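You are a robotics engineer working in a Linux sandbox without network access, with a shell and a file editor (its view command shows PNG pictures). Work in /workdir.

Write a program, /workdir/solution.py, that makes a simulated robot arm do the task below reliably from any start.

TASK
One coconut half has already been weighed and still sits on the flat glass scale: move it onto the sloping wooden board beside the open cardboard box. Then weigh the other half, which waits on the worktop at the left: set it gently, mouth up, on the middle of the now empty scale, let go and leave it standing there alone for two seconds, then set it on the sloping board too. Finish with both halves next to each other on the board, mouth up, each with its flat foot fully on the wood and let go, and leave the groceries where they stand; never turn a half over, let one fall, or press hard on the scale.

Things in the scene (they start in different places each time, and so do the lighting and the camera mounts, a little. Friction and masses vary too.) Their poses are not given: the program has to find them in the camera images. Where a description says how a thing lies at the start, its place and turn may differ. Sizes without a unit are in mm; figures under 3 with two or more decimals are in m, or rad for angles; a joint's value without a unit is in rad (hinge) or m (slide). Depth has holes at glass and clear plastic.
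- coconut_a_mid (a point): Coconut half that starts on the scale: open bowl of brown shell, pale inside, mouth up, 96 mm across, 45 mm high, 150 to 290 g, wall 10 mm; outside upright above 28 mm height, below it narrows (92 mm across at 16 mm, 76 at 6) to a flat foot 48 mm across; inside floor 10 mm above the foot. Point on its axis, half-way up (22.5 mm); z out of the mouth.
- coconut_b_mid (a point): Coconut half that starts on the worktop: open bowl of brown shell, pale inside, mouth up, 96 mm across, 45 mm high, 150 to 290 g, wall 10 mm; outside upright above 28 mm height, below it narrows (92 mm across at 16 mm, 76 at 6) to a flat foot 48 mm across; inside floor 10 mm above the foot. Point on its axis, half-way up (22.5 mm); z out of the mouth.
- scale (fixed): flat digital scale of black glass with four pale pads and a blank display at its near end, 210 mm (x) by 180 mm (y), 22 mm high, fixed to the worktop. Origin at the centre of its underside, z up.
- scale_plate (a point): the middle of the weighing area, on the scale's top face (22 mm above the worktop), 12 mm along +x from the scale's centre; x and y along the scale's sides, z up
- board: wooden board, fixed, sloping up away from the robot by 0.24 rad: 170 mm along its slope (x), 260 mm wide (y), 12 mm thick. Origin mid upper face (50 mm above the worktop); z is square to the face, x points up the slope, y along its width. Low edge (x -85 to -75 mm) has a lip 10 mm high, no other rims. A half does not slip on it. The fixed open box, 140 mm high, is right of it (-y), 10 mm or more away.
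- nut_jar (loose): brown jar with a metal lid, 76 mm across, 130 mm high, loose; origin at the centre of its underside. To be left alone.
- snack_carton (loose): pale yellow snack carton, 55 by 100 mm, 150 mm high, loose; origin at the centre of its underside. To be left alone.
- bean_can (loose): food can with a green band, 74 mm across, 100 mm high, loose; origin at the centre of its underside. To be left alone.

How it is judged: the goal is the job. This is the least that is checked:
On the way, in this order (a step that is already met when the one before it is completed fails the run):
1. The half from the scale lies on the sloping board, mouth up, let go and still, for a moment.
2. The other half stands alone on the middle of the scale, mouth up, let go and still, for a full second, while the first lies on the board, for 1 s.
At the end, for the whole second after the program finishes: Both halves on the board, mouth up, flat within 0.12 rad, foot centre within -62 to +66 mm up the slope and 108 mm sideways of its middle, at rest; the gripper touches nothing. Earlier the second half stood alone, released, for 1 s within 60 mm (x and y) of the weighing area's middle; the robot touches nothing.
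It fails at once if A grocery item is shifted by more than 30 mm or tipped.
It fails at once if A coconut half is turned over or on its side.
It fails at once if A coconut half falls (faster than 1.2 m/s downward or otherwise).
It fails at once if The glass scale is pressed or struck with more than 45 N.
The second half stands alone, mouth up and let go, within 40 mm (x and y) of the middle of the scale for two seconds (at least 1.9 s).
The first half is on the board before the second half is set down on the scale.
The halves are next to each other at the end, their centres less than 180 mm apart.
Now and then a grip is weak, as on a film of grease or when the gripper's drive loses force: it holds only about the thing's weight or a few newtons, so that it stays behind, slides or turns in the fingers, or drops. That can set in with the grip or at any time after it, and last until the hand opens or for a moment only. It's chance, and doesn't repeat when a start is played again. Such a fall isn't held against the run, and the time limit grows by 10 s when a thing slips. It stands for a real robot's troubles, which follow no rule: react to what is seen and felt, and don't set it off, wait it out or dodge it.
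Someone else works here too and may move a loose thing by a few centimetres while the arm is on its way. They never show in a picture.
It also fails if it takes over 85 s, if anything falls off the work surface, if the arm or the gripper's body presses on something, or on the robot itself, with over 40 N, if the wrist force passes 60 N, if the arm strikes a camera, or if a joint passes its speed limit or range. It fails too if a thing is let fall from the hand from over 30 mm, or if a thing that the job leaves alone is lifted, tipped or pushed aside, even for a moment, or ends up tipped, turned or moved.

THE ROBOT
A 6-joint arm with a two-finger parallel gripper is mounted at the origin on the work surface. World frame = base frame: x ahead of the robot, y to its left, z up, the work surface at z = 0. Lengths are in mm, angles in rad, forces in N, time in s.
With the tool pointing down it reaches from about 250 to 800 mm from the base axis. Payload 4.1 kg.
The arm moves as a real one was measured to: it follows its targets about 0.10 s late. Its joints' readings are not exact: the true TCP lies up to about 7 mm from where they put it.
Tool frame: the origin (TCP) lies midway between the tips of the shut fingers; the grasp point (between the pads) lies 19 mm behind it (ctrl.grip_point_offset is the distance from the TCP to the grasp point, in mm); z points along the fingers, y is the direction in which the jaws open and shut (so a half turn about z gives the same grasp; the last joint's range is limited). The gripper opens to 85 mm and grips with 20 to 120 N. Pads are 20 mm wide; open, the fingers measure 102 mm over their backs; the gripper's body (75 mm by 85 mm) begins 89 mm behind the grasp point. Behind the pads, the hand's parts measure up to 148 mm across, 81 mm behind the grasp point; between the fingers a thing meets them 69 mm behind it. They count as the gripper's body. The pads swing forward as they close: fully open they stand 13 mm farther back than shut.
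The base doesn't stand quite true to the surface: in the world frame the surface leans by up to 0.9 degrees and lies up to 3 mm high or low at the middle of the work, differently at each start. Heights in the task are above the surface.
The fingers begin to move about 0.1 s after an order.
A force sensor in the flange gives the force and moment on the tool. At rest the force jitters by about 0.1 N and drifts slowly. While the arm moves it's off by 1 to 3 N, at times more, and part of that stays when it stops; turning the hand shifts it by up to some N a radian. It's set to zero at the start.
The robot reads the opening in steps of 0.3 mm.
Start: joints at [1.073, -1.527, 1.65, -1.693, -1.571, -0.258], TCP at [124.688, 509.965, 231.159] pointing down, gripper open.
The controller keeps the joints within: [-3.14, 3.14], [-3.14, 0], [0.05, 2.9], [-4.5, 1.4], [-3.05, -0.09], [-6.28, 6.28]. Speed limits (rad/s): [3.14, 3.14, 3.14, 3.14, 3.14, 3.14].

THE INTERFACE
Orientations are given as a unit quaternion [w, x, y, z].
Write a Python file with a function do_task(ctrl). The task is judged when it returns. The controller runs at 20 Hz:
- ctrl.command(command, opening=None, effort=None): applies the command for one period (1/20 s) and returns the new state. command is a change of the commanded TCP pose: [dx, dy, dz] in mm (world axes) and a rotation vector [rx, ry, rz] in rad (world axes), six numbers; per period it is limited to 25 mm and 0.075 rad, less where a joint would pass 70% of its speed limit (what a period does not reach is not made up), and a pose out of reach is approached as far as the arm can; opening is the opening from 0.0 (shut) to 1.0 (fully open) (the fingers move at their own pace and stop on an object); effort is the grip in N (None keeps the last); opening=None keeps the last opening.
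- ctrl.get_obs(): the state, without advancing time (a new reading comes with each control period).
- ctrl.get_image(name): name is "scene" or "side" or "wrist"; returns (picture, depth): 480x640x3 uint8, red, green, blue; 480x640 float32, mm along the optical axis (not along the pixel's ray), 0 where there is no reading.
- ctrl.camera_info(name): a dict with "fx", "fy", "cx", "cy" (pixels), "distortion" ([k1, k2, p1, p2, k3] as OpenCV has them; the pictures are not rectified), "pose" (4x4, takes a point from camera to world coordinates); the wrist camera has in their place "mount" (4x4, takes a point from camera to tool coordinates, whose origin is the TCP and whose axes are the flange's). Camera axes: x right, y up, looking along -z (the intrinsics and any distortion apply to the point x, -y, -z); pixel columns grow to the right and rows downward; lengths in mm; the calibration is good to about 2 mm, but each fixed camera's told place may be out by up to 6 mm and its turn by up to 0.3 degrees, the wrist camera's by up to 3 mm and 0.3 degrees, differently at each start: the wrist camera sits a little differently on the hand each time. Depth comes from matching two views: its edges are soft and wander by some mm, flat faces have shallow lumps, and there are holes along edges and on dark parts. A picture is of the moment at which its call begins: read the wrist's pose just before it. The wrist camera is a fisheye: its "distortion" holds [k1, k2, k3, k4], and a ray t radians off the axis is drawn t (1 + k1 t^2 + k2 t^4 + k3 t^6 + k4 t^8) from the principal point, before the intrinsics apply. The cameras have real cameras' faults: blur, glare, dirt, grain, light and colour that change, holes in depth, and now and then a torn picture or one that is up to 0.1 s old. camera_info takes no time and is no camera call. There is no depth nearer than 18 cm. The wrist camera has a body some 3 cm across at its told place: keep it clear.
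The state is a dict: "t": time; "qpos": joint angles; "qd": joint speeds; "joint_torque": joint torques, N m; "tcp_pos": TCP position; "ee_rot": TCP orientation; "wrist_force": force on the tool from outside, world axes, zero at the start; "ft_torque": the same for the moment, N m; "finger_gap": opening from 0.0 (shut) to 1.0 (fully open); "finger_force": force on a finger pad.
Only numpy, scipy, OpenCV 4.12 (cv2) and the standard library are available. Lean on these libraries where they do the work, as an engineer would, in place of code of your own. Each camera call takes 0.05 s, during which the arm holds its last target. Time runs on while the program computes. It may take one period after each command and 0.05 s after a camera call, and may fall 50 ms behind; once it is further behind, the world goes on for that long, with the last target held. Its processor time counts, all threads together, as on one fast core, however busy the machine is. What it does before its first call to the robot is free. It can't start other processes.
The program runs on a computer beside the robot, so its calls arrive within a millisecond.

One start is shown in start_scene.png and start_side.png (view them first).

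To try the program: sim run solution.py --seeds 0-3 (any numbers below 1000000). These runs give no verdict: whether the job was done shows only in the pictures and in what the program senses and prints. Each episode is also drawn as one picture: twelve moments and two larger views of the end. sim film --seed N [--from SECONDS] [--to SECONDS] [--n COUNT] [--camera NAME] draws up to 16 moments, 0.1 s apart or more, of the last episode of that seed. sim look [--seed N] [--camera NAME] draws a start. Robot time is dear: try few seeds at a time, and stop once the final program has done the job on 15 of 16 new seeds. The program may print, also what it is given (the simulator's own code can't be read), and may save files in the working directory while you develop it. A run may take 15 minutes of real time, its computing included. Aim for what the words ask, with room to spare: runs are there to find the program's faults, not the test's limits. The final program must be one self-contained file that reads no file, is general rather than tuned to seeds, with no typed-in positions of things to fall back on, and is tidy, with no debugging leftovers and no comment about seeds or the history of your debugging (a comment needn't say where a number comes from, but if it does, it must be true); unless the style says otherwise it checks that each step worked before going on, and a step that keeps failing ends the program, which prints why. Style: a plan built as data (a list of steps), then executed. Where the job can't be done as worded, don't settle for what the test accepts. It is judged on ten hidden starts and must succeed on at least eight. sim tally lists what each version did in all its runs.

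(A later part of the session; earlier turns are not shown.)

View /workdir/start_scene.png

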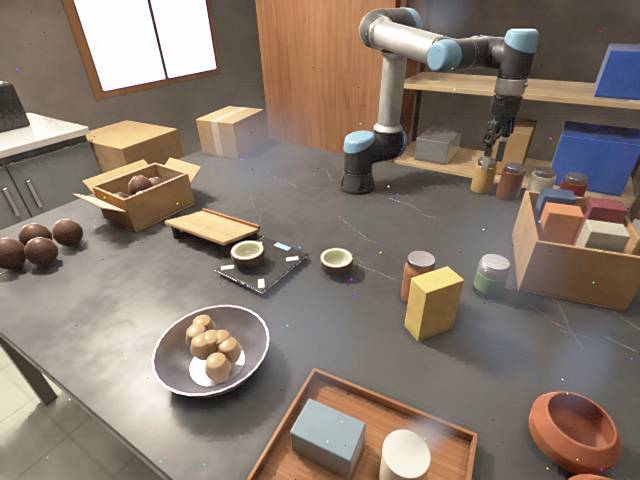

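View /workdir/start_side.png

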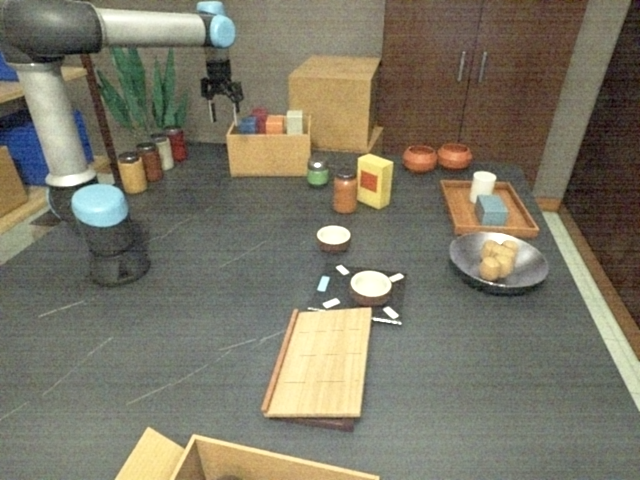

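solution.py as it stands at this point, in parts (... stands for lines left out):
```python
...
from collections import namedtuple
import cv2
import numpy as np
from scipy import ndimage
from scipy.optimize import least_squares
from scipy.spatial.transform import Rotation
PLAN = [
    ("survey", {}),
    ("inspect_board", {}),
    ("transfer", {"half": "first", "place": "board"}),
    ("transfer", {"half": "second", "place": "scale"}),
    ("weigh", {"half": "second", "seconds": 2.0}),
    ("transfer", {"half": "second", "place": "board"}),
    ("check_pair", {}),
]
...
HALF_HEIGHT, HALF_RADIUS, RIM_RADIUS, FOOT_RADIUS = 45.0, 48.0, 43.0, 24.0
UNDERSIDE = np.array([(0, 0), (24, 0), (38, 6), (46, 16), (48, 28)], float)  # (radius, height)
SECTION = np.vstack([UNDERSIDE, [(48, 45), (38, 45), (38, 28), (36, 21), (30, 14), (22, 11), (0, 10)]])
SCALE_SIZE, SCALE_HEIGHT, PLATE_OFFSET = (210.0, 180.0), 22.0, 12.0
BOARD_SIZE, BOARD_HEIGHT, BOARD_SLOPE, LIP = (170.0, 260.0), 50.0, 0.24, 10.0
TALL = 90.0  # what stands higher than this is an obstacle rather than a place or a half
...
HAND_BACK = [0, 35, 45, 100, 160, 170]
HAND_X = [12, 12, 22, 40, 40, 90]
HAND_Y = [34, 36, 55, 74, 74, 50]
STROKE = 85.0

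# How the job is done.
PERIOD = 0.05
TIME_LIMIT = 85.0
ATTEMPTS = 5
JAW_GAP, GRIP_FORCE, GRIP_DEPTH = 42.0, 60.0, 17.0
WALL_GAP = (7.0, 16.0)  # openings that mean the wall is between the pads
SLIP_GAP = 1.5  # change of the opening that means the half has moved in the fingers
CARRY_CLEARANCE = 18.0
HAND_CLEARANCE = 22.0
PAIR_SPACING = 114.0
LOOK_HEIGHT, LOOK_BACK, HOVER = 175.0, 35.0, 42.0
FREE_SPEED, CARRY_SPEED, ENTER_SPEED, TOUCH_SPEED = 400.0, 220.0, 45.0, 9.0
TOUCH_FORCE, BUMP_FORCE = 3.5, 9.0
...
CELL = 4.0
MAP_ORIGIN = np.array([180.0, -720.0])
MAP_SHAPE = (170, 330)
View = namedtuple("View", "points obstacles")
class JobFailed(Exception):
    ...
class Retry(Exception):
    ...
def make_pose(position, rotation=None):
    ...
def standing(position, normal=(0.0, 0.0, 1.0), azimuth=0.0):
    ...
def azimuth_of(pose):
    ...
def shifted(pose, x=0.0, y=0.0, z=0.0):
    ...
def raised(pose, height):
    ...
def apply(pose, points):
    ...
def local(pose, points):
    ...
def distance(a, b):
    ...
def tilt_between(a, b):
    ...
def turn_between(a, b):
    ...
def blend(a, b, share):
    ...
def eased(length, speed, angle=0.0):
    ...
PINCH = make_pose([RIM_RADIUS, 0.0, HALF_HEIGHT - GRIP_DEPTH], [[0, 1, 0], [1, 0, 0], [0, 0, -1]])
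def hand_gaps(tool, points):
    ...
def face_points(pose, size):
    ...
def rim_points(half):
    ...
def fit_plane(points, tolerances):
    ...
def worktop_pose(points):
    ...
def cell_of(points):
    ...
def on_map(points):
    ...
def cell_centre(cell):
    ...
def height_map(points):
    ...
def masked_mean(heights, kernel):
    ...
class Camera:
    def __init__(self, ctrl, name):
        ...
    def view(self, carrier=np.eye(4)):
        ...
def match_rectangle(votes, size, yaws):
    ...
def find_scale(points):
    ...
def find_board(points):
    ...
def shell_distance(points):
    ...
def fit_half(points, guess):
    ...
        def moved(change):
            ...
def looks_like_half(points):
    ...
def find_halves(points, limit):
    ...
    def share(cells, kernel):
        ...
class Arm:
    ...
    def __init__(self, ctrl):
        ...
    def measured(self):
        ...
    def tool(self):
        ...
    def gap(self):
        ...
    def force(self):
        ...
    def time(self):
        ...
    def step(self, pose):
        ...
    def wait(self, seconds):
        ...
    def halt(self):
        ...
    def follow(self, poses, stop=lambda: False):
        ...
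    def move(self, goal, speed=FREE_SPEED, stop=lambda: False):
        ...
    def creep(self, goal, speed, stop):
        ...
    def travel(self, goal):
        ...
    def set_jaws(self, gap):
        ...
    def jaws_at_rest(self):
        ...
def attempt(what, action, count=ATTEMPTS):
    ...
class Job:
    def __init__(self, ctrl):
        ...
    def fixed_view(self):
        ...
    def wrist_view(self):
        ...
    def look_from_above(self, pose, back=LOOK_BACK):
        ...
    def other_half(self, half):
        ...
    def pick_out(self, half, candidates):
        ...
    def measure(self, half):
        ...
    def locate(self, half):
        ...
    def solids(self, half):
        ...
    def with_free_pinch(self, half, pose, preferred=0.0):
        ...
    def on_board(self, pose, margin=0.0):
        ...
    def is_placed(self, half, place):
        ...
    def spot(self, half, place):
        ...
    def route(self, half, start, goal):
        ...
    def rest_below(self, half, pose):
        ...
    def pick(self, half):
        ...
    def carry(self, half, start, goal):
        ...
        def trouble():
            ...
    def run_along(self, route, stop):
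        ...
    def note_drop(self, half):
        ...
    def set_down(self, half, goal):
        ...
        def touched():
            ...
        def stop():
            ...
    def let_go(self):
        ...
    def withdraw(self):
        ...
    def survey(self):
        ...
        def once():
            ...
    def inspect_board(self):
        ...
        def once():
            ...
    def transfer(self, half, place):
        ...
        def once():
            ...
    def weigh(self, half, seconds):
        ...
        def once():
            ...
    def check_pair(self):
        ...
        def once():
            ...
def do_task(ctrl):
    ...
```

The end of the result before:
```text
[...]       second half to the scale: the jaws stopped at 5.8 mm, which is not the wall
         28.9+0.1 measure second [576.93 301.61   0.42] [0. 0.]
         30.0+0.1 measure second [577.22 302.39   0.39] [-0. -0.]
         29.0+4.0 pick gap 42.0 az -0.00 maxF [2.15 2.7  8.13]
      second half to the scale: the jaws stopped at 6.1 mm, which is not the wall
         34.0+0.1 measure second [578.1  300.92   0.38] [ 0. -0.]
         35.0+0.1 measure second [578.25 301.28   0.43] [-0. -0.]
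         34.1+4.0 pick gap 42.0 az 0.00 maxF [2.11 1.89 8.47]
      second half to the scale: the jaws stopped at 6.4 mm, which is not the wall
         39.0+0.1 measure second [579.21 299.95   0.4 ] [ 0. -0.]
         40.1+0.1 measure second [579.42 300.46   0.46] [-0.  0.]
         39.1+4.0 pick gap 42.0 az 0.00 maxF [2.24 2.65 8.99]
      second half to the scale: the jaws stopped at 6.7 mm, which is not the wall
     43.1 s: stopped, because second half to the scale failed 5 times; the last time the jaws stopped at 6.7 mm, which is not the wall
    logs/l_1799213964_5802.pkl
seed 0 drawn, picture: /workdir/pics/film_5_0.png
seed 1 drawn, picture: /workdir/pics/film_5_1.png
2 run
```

```bash
cd /workdir; cat > tr.py <<'E'
import pickle,sys,numpy as np,cv2
np.set_printoptions(precision=2,suppress=True,linewidth=200)
L,IM=pickle.load(open(sys.argv[1],'rb'))
for a,b in zip(sys.argv[2::2],sys.argv[3::2]):
  for tag,c,op,o in L:
    if float(a)<=o['t']<=float(b): print(f"{o['t']:.2f} {tag:8s}",c[:3],o['tcp_pos'].round(1),o['wrist_force'].round(1),(o['ft_torque']*1000).round(0),f"{o['finger_gap']*85:.1f} {o['finger_force']:.1f}",op)
  print()
def dv(d,lo,hi):
    x=cv2.applyColorMap(np.clip((d-lo)/(hi-lo)*255,0,255).astype(np.uint8),cv2.COLORMAP_TURBO); x[d==0]=0; return x
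if IM: cv2.imwrite('pics/w.png',np.hstack([np.vstack([cv2.resize(x[100:340,170:450],None,fx=1.7,fy=1.7) for x in(i[2][0][...,::-1],dv(i[2][1],170,270))]) for i in IM[1:5]]))
E
python3 tr.py logs/l_1799213966_5801.pkl 18.8 21.2 24.2 26.6
```

View /workdir/pics/w.png

```bash
cd /workdir; sim film --seed 0 --from 19 --to 27 --n 12 --camera side
```

```text
18.82 pick     [-0.01  0.01 -2.22] [632.3  46.9  75.3] [-2.   0.9  0.1] [ 5. 63. 14.] 42.0 0.0 None
18.87 pick     [-0.01  0.01 -2.22] [632.2  46.9  73. ] [-1.6  0.2  0.2] [-25.  64.  -1.] 42.0 0.0 None
18.92 pick     [-0.01  0.01 -2.22] [632.2  46.9  70.8] [-1.4  0.3  0.3] [ 0. 63. -0.] 42.0 0.0 None
18.97 pick     [-0.01  0.01 -2.22] [632.2  46.9  68.6] [-1.9  0.4  0. ] [-6. 48. 13.] 42.0 0.0 None
19.02 pick     [-0.01  0.01 -2.22] [632.2  46.9  66.4] [-1.7 -0.2  0. ] [-9. 48.  4.] 42.0 0.0 None
19.07 pick     [-0.01  0.01 -2.22] [632.2  46.9  64.2] [-2.3  0.   0.1] [-14.  61.  10.] 42.0 0.0 None
19.12 pick     [-0.01  0.01 -2.22] [632.2  46.9  61.9] [-2.   0.7  0.7] [18. 63. -7.] 42.0 0.0 None
19.17 pick     [-0.01  0.01 -2.22] [632.2  46.9  59.7] [-1.9  0.7  0.3] [14. 72. -1.] 42.0 0.0 None
19.22 pick     [-0.01  0.01 -2.22] [632.2  47.   57.5] [-1.8  0.9  0.8] [  5.  54. -13.] 42.0 0.0 None
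19.27 pick     [0. 0. 0.] [632.2  47.   55.4] [-2.2  0.3 -0.6] [ 1. 46.  2.] 42.0 0.0 None
19.32 pick     [0. 0. 0.] [632.1  47.   54. ] [-2.3  0.1 -0.6] [-1. 69.  9.] 42.0 0.0 None
19.37 pick     [0. 0. 0.] [632.1  47.   53.6] [-2.5 -0.1 -0.5] [-4. 82. 15.] 42.0 0.0 None
19.42 pick     [0. 0. 0.] [632.1  47.   53.4] [-2.2 -0.  -0. ] [-10.  47.  16.] 42.0 0.0 0.0
19.47 pick     [0. 0. 0.] [632.2  47.   53.4] [-2.3  0.1 -0.1] [-6. 69.  2.] 42.0 0.0 None
19.52 pick     [0. 0. 0.] [632.2  47.   53.4] [-2.   0.2 -0. ] [-20.  53.   7.] 36.2 0.0 None
19.57 pick     [0. 0. 0.] [632.2  47.   53.4] [-2.   0.   0.1] [-19.  69.   5.] 28.6 0.0 None
19.62 pick     [0. 0. 0.] [632.2  47.   53.4] [-1.9  0.2  0. ] [ 3. 61. 17.] 21.3 0.0 None
19.67 pick     [0. 0. 0.] [632.1  47.   53.3] [-4.   0.9  0.6] [ 86. 578. -24.] 13.7 0.8 None
19.72 pick     [0. 0. 0.] [632.3  47.1  53.7] [-5.8  1.9 11.1] [ 428. 1711.  -98.] 7.3 57.7 None
19.77 pick     [0. 0. 0.] [632.2  47.1  53.8] [-5.1  1.6  7.4] [ 296. 1466.  -53.] 7.3 57.0 None
19.82 pick     [0. 0. 0.] [632.2  47.1  53.8] [-5.1  1.4  7.4] [ 294. 1429.  -78.] 7.3 57.0 None
19.87 pick     [0. 0. 0.] [632.2  47.1  53.8] [-5.   1.2  7.4] [ 284. 1418.  -71.] 7.3 57.0 None
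19.97 carry    [ 0.   -0.    0.36] [632.2  47.1  53.8] [-4.8  1.3  7.1] [ 268. 1399.  -64.] 7.3 57.0 None
20.02 carry    [ 0.   -0.01  1.05] [632.1  47.1  54. ] [-4.8  1.3  4.6] [ 172. 1318.  -56.] 7.3 56.6 None
20.07 carry    [ 0.   -0.01  1.66] [631.9  47.   54.4] [-4.1  1.   2. ] [ 114. 1117.  -51.] 7.3 56.1 None
20.12 carry    [ 0.01 -0.01  2.13] [631.9  47.   55.4] [-3.   0.7 -0.9] [ 23. 406.   0.] 7.3 55.3 None
20.17 carry    [ 0.01 -0.01  2.43] [632.   47.   56.9] [-1.7  0.1 -2.7] [  7. -61.   3.] 7.3 55.7 None
20.22 carry    [ 0.01 -0.01  2.53] [632.   47.   58.9] [-2.3 -0.1 -2.8] [-13. -44.   3.] 7.3 55.7 None
20.27 carry    [ 0.01 -0.01  2.43] [632.   46.9  61.3] [-1.7 -0.  -2.9] [-12. -62.   9.] 7.3 55.7 None
20.32 carry    [ 0.01 -0.01  2.13] [632.1  46.9  63.7] [-1.4  0.3 -2.3] [ -4. -45.   6.] 7.3 55.7 None
20.37 carry    [ 0.   -0.01  1.66] [632.1  46.9  66. ] [-2.2 -0.5 -2. ] [-32. -25.   7.] 7.3 55.7 None
20.42 carry    [ 0.   -0.01  1.05] [632.2  46.9  68. ] [-1.4  0.4 -2.4] [-10. -59.  -2.] 7.3 55.7 None
20.47 carry    [ 0.   -0.    0.36] [632.2  46.9  69.5] [-1.4  0.2 -2.4] [ -1. -73.   2.] 7.3 55.7 None
20.52 carry    [0. 0. 0.] [632.2  46.9  70.4] [-1.8  0.3 -2.4] [  3. -62.   0.] 7.3 55.7 None
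20.57 carry    [0. 0. 0.] [632.2  46.9  70.8] [-1.5  0.3 -2.7] [ -3. -72.   9.] 7.3 55.7 None
20.62 carry    [0. 0. 0.] [632.2  46.9  70.9] [-1.3  0.5 -2.8] [  2. -69.   2.] 7.3 55.7 None
20.67 carry    [0. 0. 0.] [632.1  46.9  71. ] [-1.3  0.6 -2.9] [ 10. -77.  -5.] 7.3 55.7 None
20.72 carry    [-0.06 -0.26  0.01] [632.1  46.9  71. ] [-1.4  0.6 -2.8] [ 22. -61. -13.] 7.3 55.7 None
20.77 carry    [-0.18 -0.77  0.02] [632.1  46.7  71. ] [-1.6  0.8 -2.6] [ 48. -63.  -1.] 7.3 55.7 None
20.82 carry    [-0.31 -1.28  0.04] [632.   46.3  71. ] [-1.7  0.6 -2.5] [ 38. -50.  -5.] 7.3 55.7 None
20.87 carry    [-0.43 -1.79  0.05] [631.8  45.4  71. ] [-1.7  0.7 -2.7] [ 48. -68.  -6.] 7.3 55.7 None
20.92 carry    [-0.55 -2.29  0.07] [631.4  44.1  71. ] [-2.2  0.9 -3.3] [ 58. -76.  -4.] 7.3 55.7 None
20.97 carry    [-0.67 -2.79  0.09] [631.   42.2  71.1] [-1.4  0.6 -2.7] [ 51. -68.  -6.] 7.3 55.7 None
21.02 carry    [-0.79 -3.29  0.11] [630.4  39.8  71.1] [-1.8  1.2 -2.4] [ 56. -66. -13.] 7.3 55.7 None
21.07 carry    [-0.9  -3.77  0.13] [629.7  37.   71.3] [-1.4  0.5 -2. ] [ 52. -63.  -1.] 7.3 55.7 None
21.12 carry    [-1.02 -4.25  0.15] [628.9  33.6  71.4] [-1.5  1.2 -2.6] [ 49. -43.  -4.] 7.3 55.7 None
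21.17 carry    [-1.13 -4.71  0.17] [628.   29.8  71.5] [-1.5  1.1 -2. ] [ 74. -35.   5.] 7.3 55.7 None

24.22 set_down [0. 0. 0.] [ 528.2 -382.4  105.6] [-1.2  0.7 -3. ] [ 73. 532.   5.] 7.3 55.7 None
24.27 set_down [0. 0. 0.] [ 528.2 -382.4  105.6] [-1.4  0.6 -3.1] [ 66. 524.   7.] 7.3 55.7 None
24.32 set_down [0. 0. 0.] [ 528.2 -382.4  105.6] [-1.3  0.7 -3.3] [ 63. 544.  -0.] 7.3 55.7 None
24.37 set_down [-0.02  0.   -0.14] [ 528.2 -382.4  105.6] [-1.3  0.8 -3.1] [ 53. 529.  -5.] 7.3 55.7 None
24.42 set_down [-0.06  0.01 -0.42] [ 528.2 -382.4  105.6] [-1.4  0.5 -2.9] [ 52. 519.   9.] 7.3 55.7 None
24.47 set_down [-0.1   0.01 -0.67] [ 528.2 -382.4  105.3] [-1.7  0.5 -2.8] [ 41. 529.  16.] 7.3 55.7 None
24.52 set_down [-0.13  0.02 -0.9 ] [ 528.1 -382.4  104.9] [-1.8  0.6 -2.6] [ 62. 538.   3.] 7.3 55.7 None
24.57 set_down [-0.16  0.02 -1.07] [ 528.  -382.4  104.2] [-1.4  1.2 -2.2] [ 94. 530.  19.] 7.3 55.7 None
24.62 set_down [-0.18  0.02 -1.2 ] [ 527.9 -382.4  103.3] [-1.4  1.1 -2.3] [ 62. 520.  18.] 7.3 55.7 None
24.67 set_down [-0.19  0.02 -1.26] [ 527.7 -382.3  102.2] [-2.2  0.8 -2.4] [ 58. 545.   9.] 7.3 55.7 None
24.72 set_down [-0.19  0.02 -1.26] [ 527.5 -382.3  101. ] [-2.5  0.3 -2.6] [ 58. 545.   3.] 7.3 55.7 None
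24.77 set_down [-0.18  0.02 -1.2 ] [ 527.3 -382.3   99.8] [-2.1  0.4 -2.7] [ 50. 547.   8.] 7.3 55.7 None
24.82 set_down [-0.16  0.02 -1.07] [ 527.1 -382.3   98.6] [-1.8  0.4 -2.8] [ 43. 523.  11.] 7.3 55.7 None
24.87 set_down [-0.13  0.02 -0.9 ] [ 526.9 -382.2   97.4] [-1.8  0.4 -2.8] [ 45. 552.  -2.] 7.3 55.7 None
24.92 set_down [-0.1   0.01 -0.67] [ 526.8 -382.2   96.4] [-1.8  0.3 -2.6] [ 44. 550.  11.] 7.3 55.7 None
24.97 set_down [-0.06  0.01 -0.42] [ 526.7 -382.2   95.5] [-1.7  0.4 -2.5] [ 52. 536.   1.] 7.3 55.7 None
25.02 set_down [-0.02  0.   -0.14] [ 526.6 -382.2   94.9] [-1.4  0.2 -2.6] [ 37. 531.  19.] 7.3 55.7 None
25.07 set_down [ 0.11 -0.01 -0.44] [ 526.5 -382.2   94.5] [-1.4  0.4 -2.6] [ 31. 548.  13.] 7.3 55.7 None
25.12 set_down [ 0.11 -0.01 -0.44] [ 526.6 -382.2   94.2] [-1.6  0.1 -2.5] [ 49. 543.   3.] 7.3 55.7 None
25.17 set_down [ 0.11 -0.01 -0.44] [ 526.7 -382.2   93.8] [-1.5  0.4 -2.7] [ 44. 526.  10.] 7.3 55.7 None
25.22 set_down [ 0.11 -0.01 -0.44] [ 526.7 -382.2   93.4] [-1.7  0.3 -2.4] [ 55. 544.   2.] 7.3 55.7 None
25.27 set_down [ 0.11 -0.01 -0.44] [ 526.8 -382.2   93. ] [-1.6 -0.1 -2.8] [ 52. 534.   6.] 7.3 55.7 None
25.32 set_down [ 0.11 -0.01 -0.44] [ 526.9 -382.2   92.5] [-1.8  0.5 -2.4] [ 55. 551.  20.] 7.3 55.7 None
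25.37 set_down [ 0.11 -0.01 -0.44] [ 527.  -382.2   92.1] [-1.7  0.4 -2.3] [ 62. 543.   9.] 7.3 55.7 None
25.42 set_down [ 0.11 -0.01 -0.44] [ 527.1 -382.2   91.6] [-1.2  0.5 -2.3] [ 45. 529.  -6.] 7.3 55.7 None
25.47 set_down [ 0.11 -0.01 -0.44] [ 527.2 -382.2   91.2] [-1.4  0.4 -2.4] [ 52. 533.  14.] 7.3 55.7 None
25.52 set_down [ 0.11 -0.01 -0.44] [ 527.3 -382.2   90.8] [-1.7  0.4 -2.3] [ 54. 533.   9.] 7.3 55.7 None
25.57 set_down [ 0.11 -0.01 -0.44] [ 527.5 -382.2   90.3] [-1.6 -0.  -2.6] [ 40. 551.  11.] 7.3 55.7 None
25.62 set_down [ 0.11 -0.01 -0.44] [ 527.6 -382.3   89.9] [-1.3  0.2 -1.9] [ 50. 526.   4.] 7.3 55.8 None
25.67 set_down [ 0.11 -0.01 -0.44] [ 527.7 -382.3   89.5] [-1.6  0.5 -0.1] [111. 533.   3.] 7.3 56.1 None
25.72 set_down [ 0.11 -0.01 -0.44] [ 527.9 -382.4   89.2] [-2.3  1.1  1.6] [173. 521.   9.] 7.3 56.4 None
25.77 set_down [-0.22  0.06  0.73] [ 528.  -382.4   89. ] [-1.8  0.9  2.8] [197. 511.  25.] 7.3 56.7 None
25.82 let_go   [0. 0. 0.] [ 528.  -382.4   89. ] [-2.4  0.7  1.5] [157. 599.   2.] 7.3 56.5 0.49411764705882355
25.87 let_go   [0. 0. 0.] [ 527.9 -382.4   89.2] [-2.5  0.7  0.8] [109. 680.   6.] 7.3 56.4 None
25.92 let_go   [0. 0. 0.] [ 527.8 -382.3   89.1] [-1.8  0.7 -0.3] [ 58. 472.  -3.] 13.1 0.0 None
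25.97 let_go   [0. 0. 0.] [ 527.8 -382.3   89.2] [-1.8  0.1  0.7] [ 38. 445.  -0.] 20.7 0.0 None
26.02 let_go   [0. 0. 0.] [ 527.9 -382.4   89.2] [-1.6  0.3  0.6] [ 48. 465.  -3.] 28.0 0.0 None
26.07 let_go   [0. 0. 0.] [ 527.9 -382.4   89.2] [-1.6  0.2  0.8] [ 36. 457.  13.] 35.6 0.0 None
26.12 let_go   [0. 0. 0.] [ 527.9 -382.4   89.2] [-1.7  0.2  0.7] [ 36. 461.  -0.] 41.4 0.0 None
26.17 let_go   [0. 0. 0.] [ 527.9 -382.4   89.2] [-1.8  0.3  0.8] [ 32. 468.  12.] 42.0 0.0 None
26.22 let_go   [0. 0. 0.] [ 527.9 -382.4   89.2] [-1.8  0.3  0.4] [ 37. 462.   2.] 42.0 0.0 None
26.27 let_go   [0. 0. 0.] [ 527.9 -382.4   89.2] [-2.4  0.2  0.6] [ 56. 792. -21.] 42.0 0.7 None
26.32 let_go   [0. 0. 0.] [ 527.8 -382.3   89.2] [-2.4  0.4  0.2] [126. 677.   2.] 42.0 0.3 None
26.37 let_go   [-0.18  0.01  0.73] [ 527.8 -382.3   89.2] [-2.3  0.2  0. ] [ 95. 646.   0.] 42.0 0.3 None
26.42 let_go   [-0.52  0.03  2.16] [ 527.6 -382.3   89.5] [-1.9  0.  -0.7] [ 67. 598.   6.] 42.0 0.2 None
26.47 let_go   [-0.84  0.06  3.46] [ 527.3 -382.2   90.7] [-1.1  0.1 -0.9] [ 40. 469.  23.] 42.0 0.1 None
26.52 let_go   [-1.1   0.07  4.56] [ 526.7 -382.2   93.1] [-1.4  0.9 -1. ] [ 38. 448.  12.] 42.0 0.0 None
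26.57 let_go   [-1.31  0.09  5.39] [ 525.9 -382.1   96.7] [-1.5 -0.1 -1.2] [ 16. 452.  16.] 42.0 0.0 None
```

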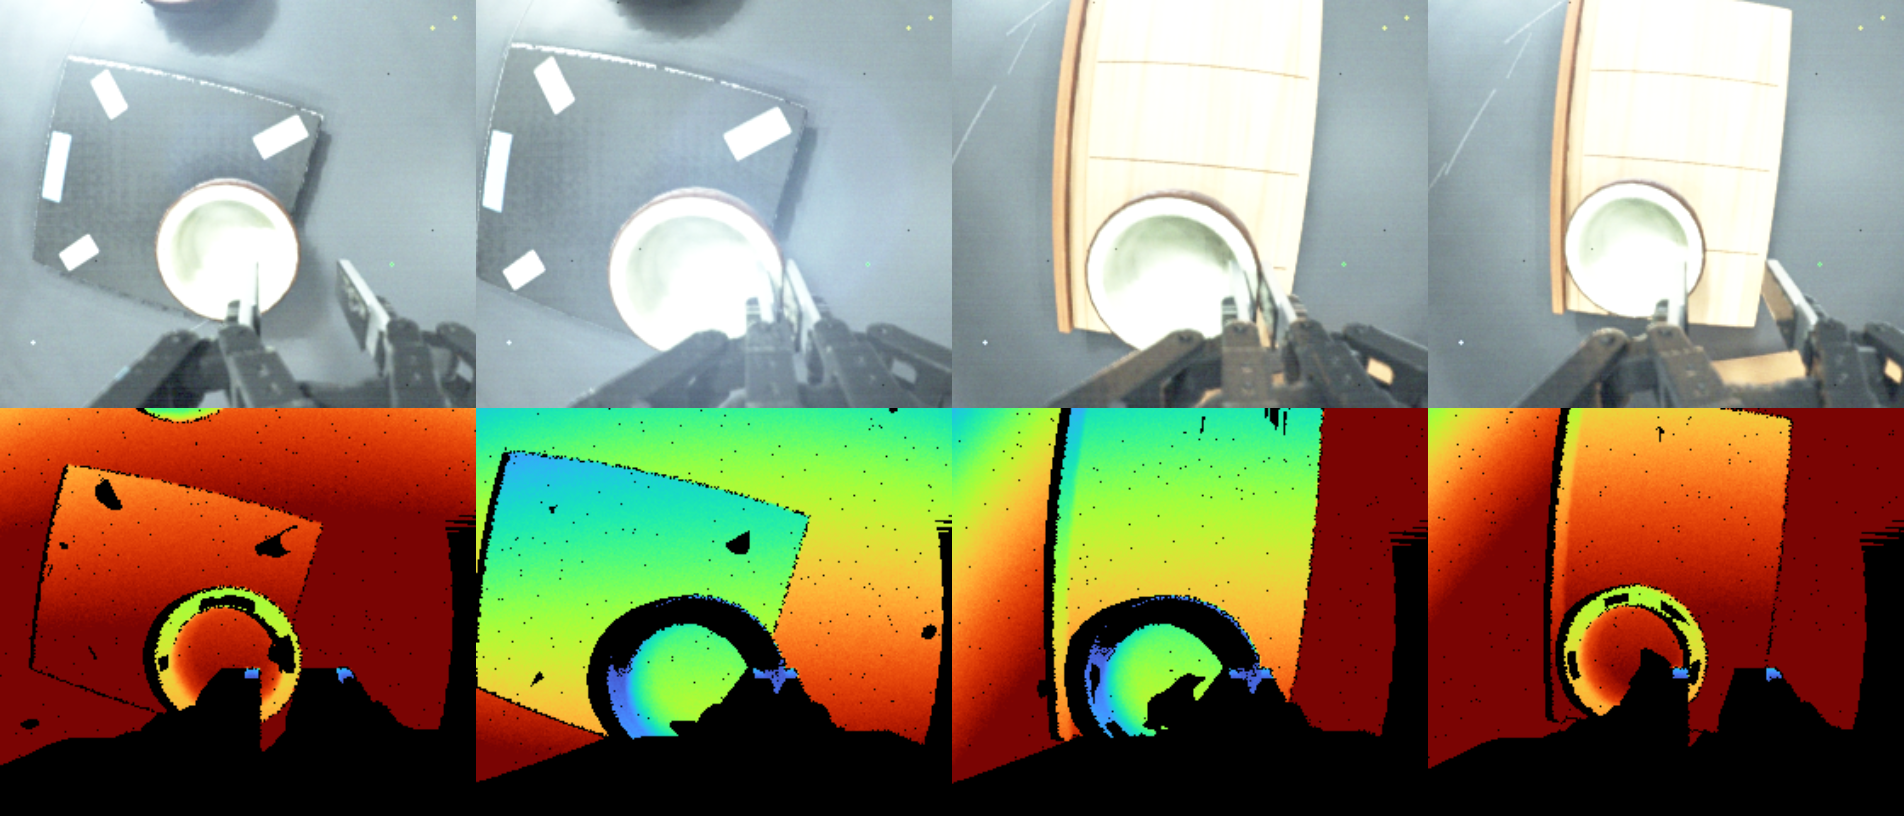

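```text
picture: /workdir/pics/part_0_0.png
```

```bash
cd /workdir; sim film --seed 0 --from 25.5 --to 27 --n 16 --camera wrist
```

```text
picture: /workdir/pics/part_1_0.png
```

View /workdir/pics/part_1_0.png

View /workdir/pics/part_0_0.png

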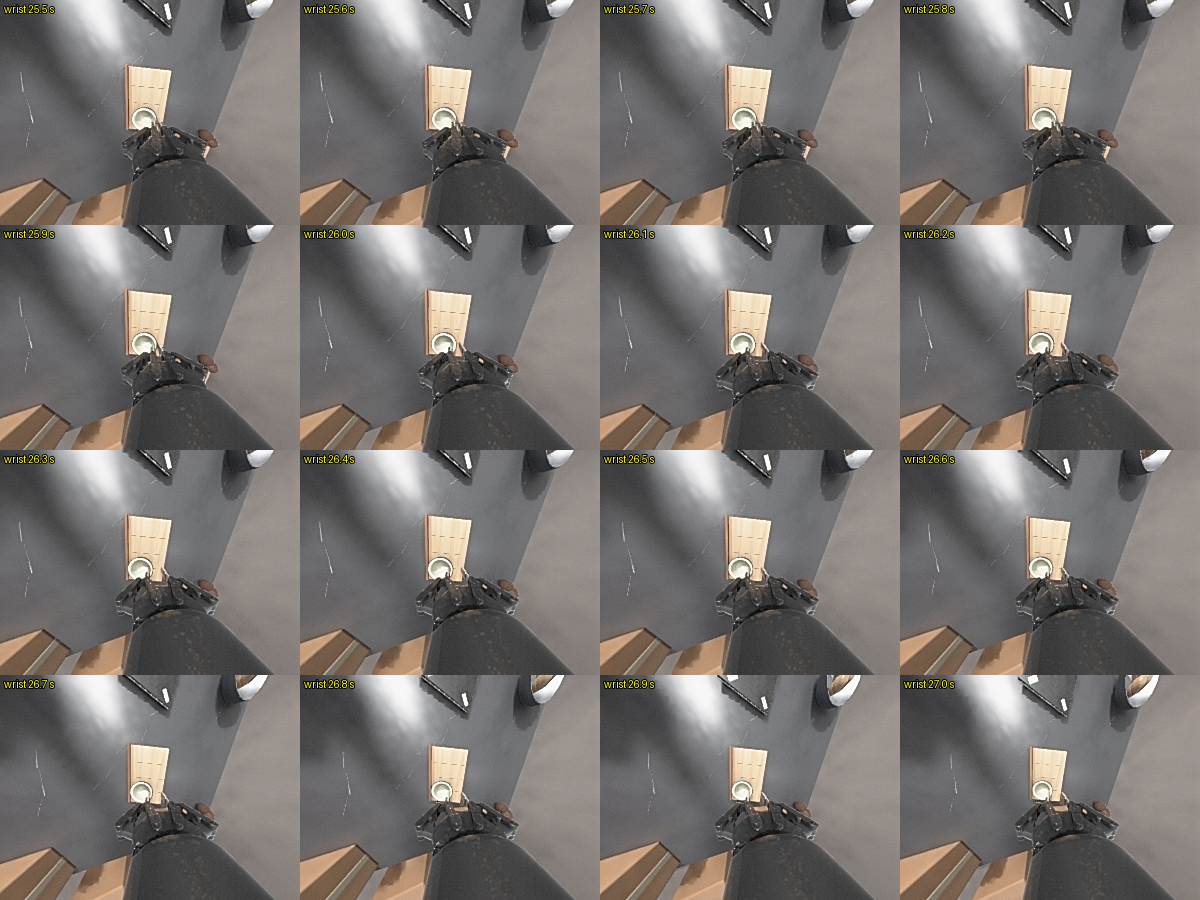

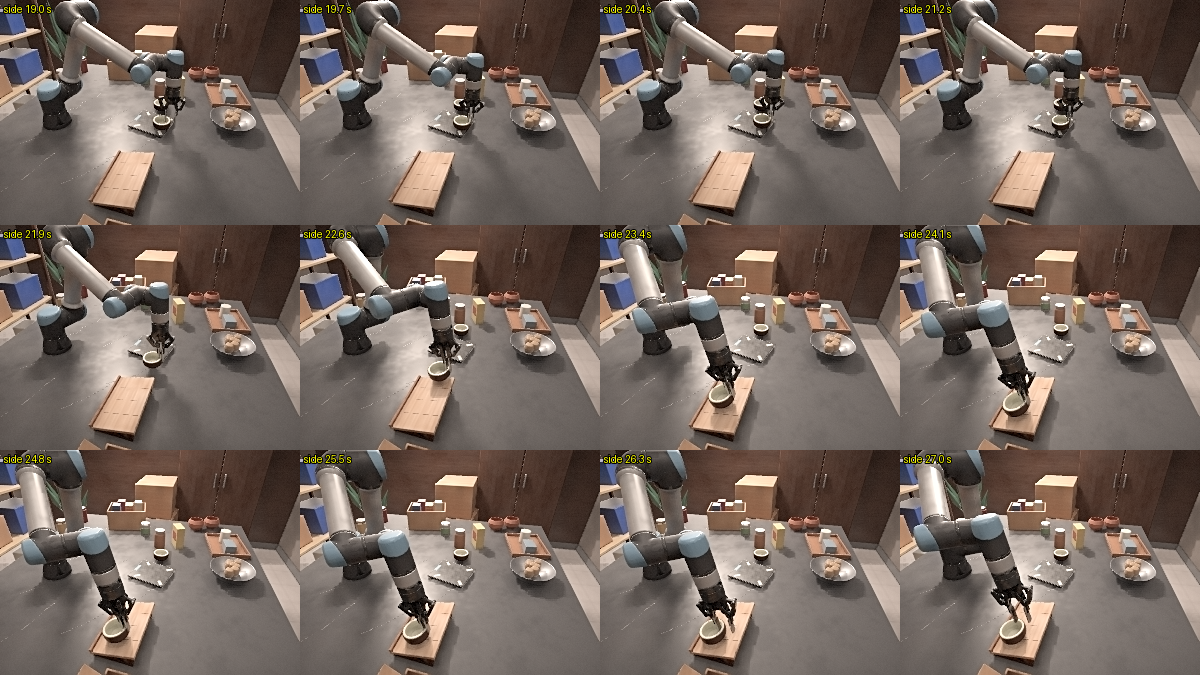

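```bash
cd /workdir; cat > inhand.py <<'E'
import pickle,glob,sys,numpy as np
import solution as S
np.set_printoptions(precision=3,suppress=True,linewidth=200)
D=pickle.load(open(sorted(glob.glob('data/p_*'))[0],'rb'))
class C:
    def camera_info(s,n): return D['info_'+n]
cam=S.Camera(C(),'wrist')
for f in sys.argv[1:]:
  L,IM=pickle.load(open(f,'rb'))
  for name,o,im in IM:
    d=im[1].ravel(); v=cam.usable&(d>0); P=S.apply(cam.pose,cam.rays[v]*d[v,None])
    tips=P[(np.abs(P[:,0])<14)&(np.abs(P[:,1])<14)&(P[:,2]<4)]
    if o['finger_gap']*85>15: continue
    P=P[S.hand_gaps(np.eye(4),P*[1,2,1])>4]; P=S.apply(S.PINCH,P)
    near=P[(np.hypot(P[:,0],P[:,1])<55)&(P[:,2]>6)&(P[:,2]<60)]
    def mv(c): return S.make_pose(c[:3],S.Rotation.from_rotvec([*c[3:]/43,0]).as_matrix())
    fit=S.least_squares(lambda c:S.shell_distance(S.local(mv(c),near[::3])),np.zeros(5),loss='cauchy',f_scale=2)
    h=mv(fit.x); print(name,round(o['t'],1),round(o['finger_gap']*85,1),len(near),h[:3,3],h[:2,2],np.median(fit.fun).round(2),'tips',len(tips),np.percentile(tips[:,2],[50,90]) if len(tips) else 0)
E
python3 inhand.py logs/l_*; python3 tr.py logs/l_1799213964_5802.pkl 9.3 10.4
```

```text
pick 9.8 7.6 3624 [ 1.067 -0.688 -0.419] [-0.     0.004] 0.45 tips 166 [-15.966  -6.914]
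carry 13.4 7.0 2567 [ 4.877 -1.835 -5.899] [-0.096  0.009] 0.38 tips 197 [-14.209  -7.144]
set_down 14.4 7.0 2552 [ 4.878 -1.769 -5.922] [-0.097  0.008] 0.39 tips 195 [-14.088  -7.59 ]
pick 19.9 7.3 3675 [ 3.767 -0.922 -0.537] [-0.003 -0.002] 0.44 tips 164 [-15.963  -8.635]
carry 24.1 7.3 3105 [ 4.902 -0.814 -2.078] [-0.038 -0.011] 0.44 tips 164 [-16.028  -8.242]
9.32 pick     [0. 0. 0.] [ 529.3 -108.5   50.8] [0.7 1.6 0.2] [ 17. -22. -18.] 42.0 0.0 0.0
9.38 pick     [0. 0. 0.] [ 529.3 -108.5   50.8] [0.7 1.  0.2] [ 12. -18.  -3.] 42.0 0.0 None
9.43 pick     [0. 0. 0.] [ 529.3 -108.5   50.8] [ 0.7  1.6 -0.1] [ -3. -26.  -8.] 36.2 0.0 None
9.47 pick     [0. 0. 0.] [ 529.3 -108.5   50.8] [0.9 1.4 0.3] [ 11. -34.  -4.] 28.6 0.0 None
9.53 pick     [0. 0. 0.] [ 529.3 -108.5   50.8] [0.8 1.3 0.1] [ 14.  -9. -12.] 21.3 0.0 None
9.57 pick     [0. 0. 0.] [ 529.3 -108.5   50.7] [-2.4  2.  -0.4] [150. 680. -35.] 13.7 1.6 None
9.62 pick     [0. 0. 0.] [ 529.5 -108.4   51. ] [-1.2  5.6 11.7] [1244. 1269. -277.] 7.6 59.4 None
9.68 pick     [0. 0. 0.] [ 529.4 -108.3   51.1] [-1.2  4.8  8.7] [ 975. 1130. -239.] 7.6 57.7 None
9.72 pick     [0. 0. 0.] [ 529.4 -108.3   51.1] [-1.1  4.4  8.5] [ 961. 1094. -238.] 7.6 57.6 None
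9.78 pick     [0. 0. 0.] [ 529.4 -108.3   51.1] [-1.3  4.7  8.6] [ 944. 1098. -242.] 7.6 57.6 None
9.88 carry    [0.   0.   0.36] [ 529.4 -108.3   51.1] [-1.2  4.7  8.3] [ 935. 1080. -233.] 7.6 57.6 None
9.93 carry    [0.01 0.   1.05] [ 529.3 -108.3   51.2] [-1.4  4.   5.9] [ 803. 1014. -223.] 7.6 57.1 None
9.97 carry    [0.02 0.01 1.66] [ 529.2 -108.3   51.7] [-1.6  3.3  2. ] [ 649.  942. -164.] 7.6 55.9 None
10.03 carry    [0.03 0.01 2.13] [ 529.1 -108.3   52.7] [ 0.2  1.7 -1. ] [205. 239. -54.] 7.6 55.2 None
10.07 carry    [0.03 0.01 2.43] [ 529.2 -108.3   54.3] [ 1.5  0.8 -2.4] [  -6. -123.   -5.] 7.6 55.6 None
10.12 carry    [0.03 0.01 2.53] [ 529.2 -108.4   56.3] [ 1.1  1.  -1.9] [  12. -121.  -15.] 7.6 55.6 None
10.18 carry    [0.03 0.01 2.43] [ 529.3 -108.4   58.7] [ 1.5  1.3 -2.2] [  -1. -109.  -17.] 7.6 55.6 None
10.22 carry    [0.03 0.01 2.13] [ 529.3 -108.4   61.1] [ 0.9  0.8 -2.7] [ -13. -110.   -4.] 7.6 55.6 None
10.28 carry    [0.02 0.01 1.66] [ 529.4 -108.4   63.4] [ 1.1  0.5 -2.2] [  -2. -109.  -11.] 7.6 55.6 None
10.32 carry    [0.01 0.   1.05] [ 529.5 -108.4   65.4] [ 1.1  0.6 -1.6] [   1. -100.   -6.] 7.6 55.6 None
10.38 carry    [0.   0.   0.36] [ 529.5 -108.4   66.9] [ 1.3  1.  -1.9] [ -13. -115.   -7.] 7.6 55.6 None
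```

```bash
cd /workdir; sed -i 's/WALL_GAP = (7.0, 16.0)/WALL_GAP = (3.0, 15.0)/' solution.py; cat > inj1.py <<'E'
def inhand(job):
    cam=job.wrist; d=ctrl.get_image('wrist')[1].ravel(); v=cam.usable&(d>0); P=apply(cam.pose,cam.rays[v]*d[v,None])
    P=P[np.abs(P[:,:2]).max(1)<120]
    P=P[hand_gaps(np.eye(4),P*[1,2,1])>4]; P=apply(PINCH,P)
    near=P[(np.hypot(P[:,0],P[:,1])<55)&(P[:,2]>3)&(P[:,2]<60)]
    def mv(c): return make_pose(c[:3],Rotation.from_rotvec([*c[3:]/43,0]).as_matrix())
    fit=least_squares(lambda c:shell_distance(local(mv(c),near[::5])),np.zeros(5),loss='cauchy',f_scale=2)
    h=mv(fit.x); print('    ',round(job.arm.time,1),round(job.arm.gap,1),len(near),h[:3,3],(h[:2,2]*100).round(1))
def exp(c):
    global GRIP_FORCE
    job=Job(c); job.survey(); arm=job.arm
    for F,dep in((25,17),(60,17),(110,17),(25,21),(60,21),(110,21)):
        GRIP_FORCE=F; PINCH[2,3]=45-dep; print(F,dep)
        job.locate('second'); p=job.pick('second'); inhand(job)
        arm.move(raised(p,15)@PINCH,60); arm.wait(.2); inhand(job)
        arm.wait(1.5); inhand(job)
        arm.move(shifted(raised(p,15),x=-120)@PINCH,220);arm.move(raised(p,15)@PINCH,220); arm.wait(.2); inhand(job)
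        job.set_down('second',p)
global _real_do_task
_real_do_task=exp
E
python3 mkdev.py 0 inj1.py; sim run dev.py --seeds 1 | grep -v measure
```

```text
seed 1: ran (66.57 s, 0.32 s of it while the program computed)
  peaks (forces smoothed over 0.04 s; joint_speed as a share of its limit): {'wrist_N': 11.0, 'joint_speed': 0.27}
  printed:
    25 17
         3.1+2.8 pick gap 8.7 az 0.00 maxF [1.91 2.29 5.92]
         5.9 8.7 3583 [ 1.07 -1.23 -0.54] [-0.3 -0.2]
         6.5 8.2 3720 [ 2.74 -1.79 -2.62] [-5.1  0.3]
         8.1 8.2 3747 [ 2.72 -1.74 -2.62] [-5.2  0.2]
         10.1 8.2 3748 [ 2.88 -1.82 -2.62] [-5.1  0.1]
         10.1+2.4 set_down gap 42.0 az -0.00 maxF [2.6  1.62 3.14]
    60 17
         13.5+2.8 pick gap 5.8 az 0.00 maxF [1.98 1.8  7.42]
         16.4 5.8 3752 [ 1.28 -0.85 -0.62] [-1.1  0.8]
         17.0 5.8 3870 [ 2.51 -0.7  -2.22] [-4.4  0.3]
         18.6 5.8 3868 [ 2.5  -0.75 -2.15] [-4.6  0.5]
         20.6 5.8 3853 [ 2.55 -0.92 -2.22] [-4.6  0.6]
         20.6+2.5 set_down gap 42.0 az 0.00 maxF [1.99 1.75 3.19]
    110 17
         24.1+2.8 pick gap 3.8 az 0.00 maxF [2.36 2.82 8.92]
         27.0 3.8 3860 [ 1.27 -0.21 -0.77] [-0.7 -0.3]
         27.6 3.5 3918 [ 2.63 -0.25 -2.29] [-4.2  0.3]
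         29.2 3.5 3930 [ 2.55 -0.15 -2.27] [-4. -0.]
         31.2 3.5 3911 [ 2.6  -0.14 -2.28] [-4.  -0.3]
         31.2+2.5 set_down gap 42.0 az -0.00 maxF [1.83 1.61 3.64]
    25 21
         34.7+2.8 pick gap 10.2 az 0.00 maxF [2.26 1.86 5.5 ]
         37.5 10.2 3504 [ 1.73  0.01 -0.43] [-1.   0.2]
         38.2 9.6 3585 [ 3.12 -1.19 -2.99] [-5.5  0.7]
         39.7 9.6 3589 [ 3.13 -1.43 -2.96] [-5.7  1.1]
         41.8 9.6 3593 [ 3.16 -1.6  -2.89] [-5.8  1.2]
         41.8+2.4 set_down gap 42.0 az -0.00 maxF [2.33 1.34 3.91]
    60 21
         45.2+2.8 pick gap 7.6 az -0.00 maxF [ 1.77  2.74 11.25]
         48.0 7.6 3571 [ 1.27 -0.49 -0.79] [-0.6  0.8]
         48.6 7.3 3644 [ 2.56 -1.17 -2.76] [-4.8  0.9]
         50.2 7.3 3658 [ 2.59 -1.38 -2.71] [-4.8  1. ]
         52.2 7.3 3661 [ 2.49 -0.96 -2.72] [-4.6  0.9]
         52.2+2.4 set_down gap 42.0 az -0.00 maxF [1.93 1.7  4.16]
    110 21
         55.7+2.8 pick gap 4.4 az -0.00 maxF [ 1.79  3.93 11.84]
         58.5 4.4 3627 [ 1.22 -0.86 -0.99] [-1.   0.4]
         59.2 4.4 3693 [ 2.44 -0.78 -2.31] [-4.3  0.2]
         60.7 4.4 3704 [ 2.35 -0.67 -2.38] [-4.2 -0. ]
         62.8 4.4 3709 [ 2.43 -0.92 -2.32] [-4.2  0.4]
         62.8+2.5 set_down gap 42.0 az -0.00 maxF [1.92 1.28 4.06]
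    logs/l_1799214094_12597.pkl
seed 1 drawn, picture: /workdir/pics/film_6_1.png
1 run
```

```bash
cd /workdir; python3 tr.py logs/l_1799213964_5802.pkl 10.4 13.5 | cut -c1-150
```

```text
10.43 carry    [ 0. -0.  0.] [ 529.5 -108.4   67.8] [ 1.1  1.2 -1.7] [   8. -106.  -21.] 7.6 55.6 None
10.47 carry    [0. 0. 0.] [ 529.5 -108.4   68.2] [ 1.3  1.3 -2.2] [   9. -116.   -5.] 7.6 55.6 None
10.53 carry    [0. 0. 0.] [ 529.5 -108.4   68.3] [ 1.   1.4 -2.1] [ -13. -104.  -17.] 7.6 55.6 None
10.57 carry    [0. 0. 0.] [ 529.5 -108.4   68.4] [ 1.1  1.3 -2.2] [  -1. -128.   -1.] 7.6 55.6 None
10.62 carry    [ 0.05 -0.31  0.01] [ 529.4 -108.4   68.4] [ 1.4  1.4 -2.4] [  19. -112.   -9.] 7.6 55.6 None
10.68 carry    [ 0.16 -0.94  0.04] [ 529.5 -108.6   68.4] [ 1.2  1.5 -2.4] [  44. -116.  -14.] 7.6 55.6 None
10.72 carry    [ 0.27 -1.57  0.07] [ 529.6 -109.1   68.4] [ 1.3  1.3 -2.6] [  55. -104.  -17.] 7.6 55.6 None
10.78 carry    [ 0.38 -2.19  0.09] [ 529.8 -110.2   68.5] [ 0.7  1.6 -2.1] [  73. -106.  -16.] 7.6 55.6 None
10.82 carry    [ 0.48 -2.8   0.12] [ 530.1 -111.8   68.5] [ 0.9  2.3 -2.2] [  57. -110.   -8.] 7.6 55.6 None
10.88 carry    [ 0.59 -3.4   0.18] [ 530.5 -114.1   68.6] [ 1.1  1.7 -2.3] [  64. -117.  -20.] 7.6 55.6 None
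10.93 carry    [ 0.69 -3.99  0.21] [ 531.  -117.    68.8] [ 0.9  1.4 -2.6] [ 58. -92. -13.] 7.6 55.6 None
10.97 carry    [ 0.79 -4.57  0.23] [ 531.6 -120.5   69. ] [ 2.8  1.5 -0.7] [  37. -497.   96.] 7.6 56.5 None
11.03 carry    [ 0.89 -5.13  0.25] [ 532.3 -124.5   69.1] [ 0.7  1.7 -2.2] [ 50. -91. -20.] 7.0 61.4 None
11.07 carry    [ 0.98 -5.67  0.28] [ 533.1 -129.2   69.4] [ 0.3  1.8 -1.4] [ 57. -72.  -5.] 7.0 61.4 None
11.12 carry    [ 1.07 -6.19  0.31] [ 534.  -134.4   69.6] [ 1.3  1.4 -2.5] [ 32. -51. -21.] 7.0 61.4 None
11.18 carry    [ 1.15 -6.69  0.35] [ 535.  -140.1   69.9] [ 0.6  1.6 -1.7] [ 70. -52.   1.] 7.0 61.4 None
11.22 carry    [ 1.24 -7.17  0.36] [ 536.1 -146.4   70.2] [ 0.6  1.6 -2.1] [ 43. -40. -23.] 7.0 61.4 None
11.28 carry    [ 1.31 -7.62  0.37] [ 537.3 -153.1   70.6] [ 0.8  1.9 -2. ] [ 60. -30. -18.] 7.0 61.4 None
11.32 carry    [ 1.38 -8.04  0.39] [ 538.5 -160.3   70.9] [ 0.6  2.5 -2.1] [ 41. -27. -17.] 7.0 61.4 None
11.38 carry    [ 1.45 -8.44  0.4 ] [ 539.8 -168.    71.3] [ 1.3  2.  -1.8] [ 41. -14.  -4.] 7.0 61.4 None
11.43 carry    [ 1.51 -8.81  0.16] [ 541.2 -176.1   71.6] [ 0.9  1.3 -2.7] [ 44.  16. -11.] 7.0 61.4 None
11.47 carry    [ 1.57 -9.14  0.53] [ 542.7 -184.6   72. ] [ 1.3  0.9 -2.8] [ 36.   1. -17.] 7.0 61.4 None
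11.53 carry    [ 1.6  -9.21  2.25] [ 544.2 -193.4   72.4] [ 0.9  0.6 -3.1] [  7.  28. -16.] 7.0 61.4 None
11.57 carry    [ 1.59 -8.99  3.97] [ 545.7 -202.4   73.6] [ 0.4  1.1 -3.2] [ -8.  57. -12.] 7.0 61.4 None
11.62 carry    [ 1.59 -8.95  4.66] [ 547.2 -211.4   76.2] [ 0.7  0.7 -3. ] [-5. 52. -8.] 7.0 61.4 None
11.68 carry    [ 1.61 -9.06  4.91] [ 548.8 -220.5   80. ] [ 0.4  0.8 -3.2] [-5. 76. -1.] 7.0 61.4 None
11.72 carry    [ 1.69 -9.65  3.93] [ 550.5 -229.5   84.4] [ 0.6  0.7 -1.8] [34. 93. -7.] 7.0 61.4 None
11.78 carry    [  1.76 -10.1    2.96] [ 552.2 -238.9   88.8] [ 0.4  1.2 -1.6] [ 42. 102.   5.] 7.0 61.4 None
11.82 carry    [  1.8  -10.46   1.46] [ 554.  -248.7   92.4] [ 0.8  1.8 -1. ] [ 57. 121.  -5.] 7.0 61.4 None
11.88 carry    [  1.81 -10.59   0.77] [ 555.8 -258.8   95. ] [ 0.2  1.7 -0.8] [ 23. 126. -10.] 7.0 61.4 None
11.93 carry    [  1.81 -10.62   0.46] [ 557.6 -269.2   96.6] [ 0.9  1.1 -0.7] [ 35. 164.  -8.] 7.0 61.4 None
11.97 carry    [  1.8  -10.6    0.09] [ 559.4 -279.7   97.5] [ 0.6  0.  -1.1] [ 30. 179.   9.] 7.0 61.4 None
12.03 carry    [  1.79 -10.55   0.14] [ 561.1 -290.2   98. ] [ 1.3  0.9 -1.4] [  0. 186.   1.] 7.0 61.4 None
12.07 carry    [  1.77 -10.45   0.17] [ 562.9 -300.8   98.2] [ 1.3  1.9 -2.8] [ 18. 197.  -5.] 7.0 61.4 None
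12.12 carry    [  1.74 -10.32   0.19] [ 564.7 -311.3   98.3] [ 1.   1.3 -2.4] [  7. 211.   2.] 7.0 61.4 None
12.18 carry    [  1.71 -10.16   0.21] [ 566.4 -321.7   98.5] [-0.1  1.5 -1.6] [-12. 239.  -9.] 7.0 61.4 None
12.22 carry    [ 1.68 -9.96  0.24] [ 568.1 -332.    98.7] [-0.3  1.9 -0.4] [ 13. 256.   5.] 7.0 61.4 None
12.28 carry    [ 1.64 -9.72  0.33] [ 569.8 -342.1   98.9] [ 0.4  1.6 -1.9] [ -4. 263.   2.] 7.0 61.4 None
12.32 carry    [ 1.59 -9.44  0.5 ] [ 571.5 -352.    99.1] [ 1.   0.6 -2.1] [  1. 286.   3.] 7.0 61.4 None
12.38 carry    [ 1.54 -9.14  0.61] [ 573.1 -361.7   99.5] [ 0.1  0.7 -2. ] [-17. 306.  -6.] 7.0 61.4 None
12.43 carry    [ 1.48 -8.81  0.45] [ 574.7 -371.1  100. ] [ 0.1  0.8 -0.7] [ -0. 306. -11.] 7.0 61.4 None
12.47 carry    [ 1.42 -8.44  0.46] [ 576.2 -380.1  100.5] [-0.1  1.1 -1.7] [ -9. 327.  -8.] 7.0 61.4 None
12.53 carry    [ 1.35 -8.04  0.45] [ 577.7 -388.9  101. ] [ 0.   1.1 -1.1] [-25. 336.  14.] 7.0 61.4 None
12.57 carry    [ 1.28 -7.61  0.47] [ 579.1 -397.2  101.4] [ 0.2  1.5 -1. ] [-14. 352.  11.] 7.0 61.4 None
12.62 carry    [ 1.2  -7.16  0.49] [ 580.4 -405.2  101.9] [ 0.3  1.2 -1.6] [-36. 359.  -4.] 7.0 61.4 None
12.68 carry    [ 1.12 -6.68  0.47] [ 581.6 -412.7  102.3] [ 0.4  1.4 -0.5] [-21. 378. -15.] 7.0 61.4 None
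12.72 carry    [ 1.04 -6.19  0.36] [ 582.8 -419.8  102.8] [-0.2  0.3 -0.8] [-16. 381.  -1.] 7.0 61.4 None
12.78 carry    [ 0.95 -5.67  0.34] [ 583.9 -426.4  103.2] [ 0.1  0.7 -1.2] [-30. 389.   3.] 7.0 61.4 None
12.82 carry    [ 0.86 -5.12  0.31] [ 584.9 -432.5  103.6] [ 0.3  1.  -1. ] [-17. 399. -14.] 7.0 61.4 None
12.88 carry    [ 0.76 -4.56  0.28] [ 585.8 -438.1  103.9] [ 0.3  0.8 -1.7] [-44. 411.  -8.] 7.0 61.4 None
12.93 carry    [ 0.67 -3.99  0.25] [ 586.7 -443.1  104.2] [ 0.5  1.  -0.8] [-27. 418. -17.] 7.0 61.4 None
12.97 carry    [ 0.57 -3.4   0.21] [ 587.4 -447.6  104.6] [ 0.6  0.7 -0.8] [-24. 425. -15.] 7.0 61.4 None
13.03 carry    [ 0.47 -2.8   0.18] [ 588.1 -451.5  104.8] [-0.5  1.2 -1. ] [-23. 439.  -4.] 7.0 61.4 None
13.07 carry    [ 0.37 -2.19  0.14] [ 588.6 -454.8  104.9] [-0.1  1.5 -1.5] [-40. 434.  -9.] 7.0 61.4 None
13.12 carry    [ 0.26 -1.57  0.1 ] [ 589.1 -457.5  105.1] [ 0.3  1.1 -1.1] [-34. 435.  -6.] 7.0 61.4 None
13.18 carry    [ 0.16 -0.94  0.06] [ 589.4 -459.6  105.2] [-0.2  1.2 -1.2] [-46. 458.   8.] 7.0 61.4 None
13.22 carry    [ 0.05 -0.31  0.02] [ 589.6 -461.   105.3] [ 0.3  1.  -1.4] [-36. 453. -13.] 7.0 61.4 None
13.28 carry    [ 0. -0. -0.] [ 589.8 -461.9  105.4] [ 0.4  1.4 -1.4] [-28. 434.  -8.] 7.0 61.4 None
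13.32 carry    [0. 0. 0.] [ 589.9 -462.3  105.4] [ 0.5  1.5 -1.5] [ -1. 455. -14.] 7.0 61.4 None
13.38 carry    [0. 0. 0.] [ 589.9 -462.4  105.4] [ 0.4  1.6 -1.2] [ 15. 463. -12.] 7.0 61.4 None
13.43 carry    [0. 0. 0.] [ 589.9 -462.4  105.4] [ 0.5  1.4 -1.4] [ 37. 454.   2.] 7.0 61.4 None
```

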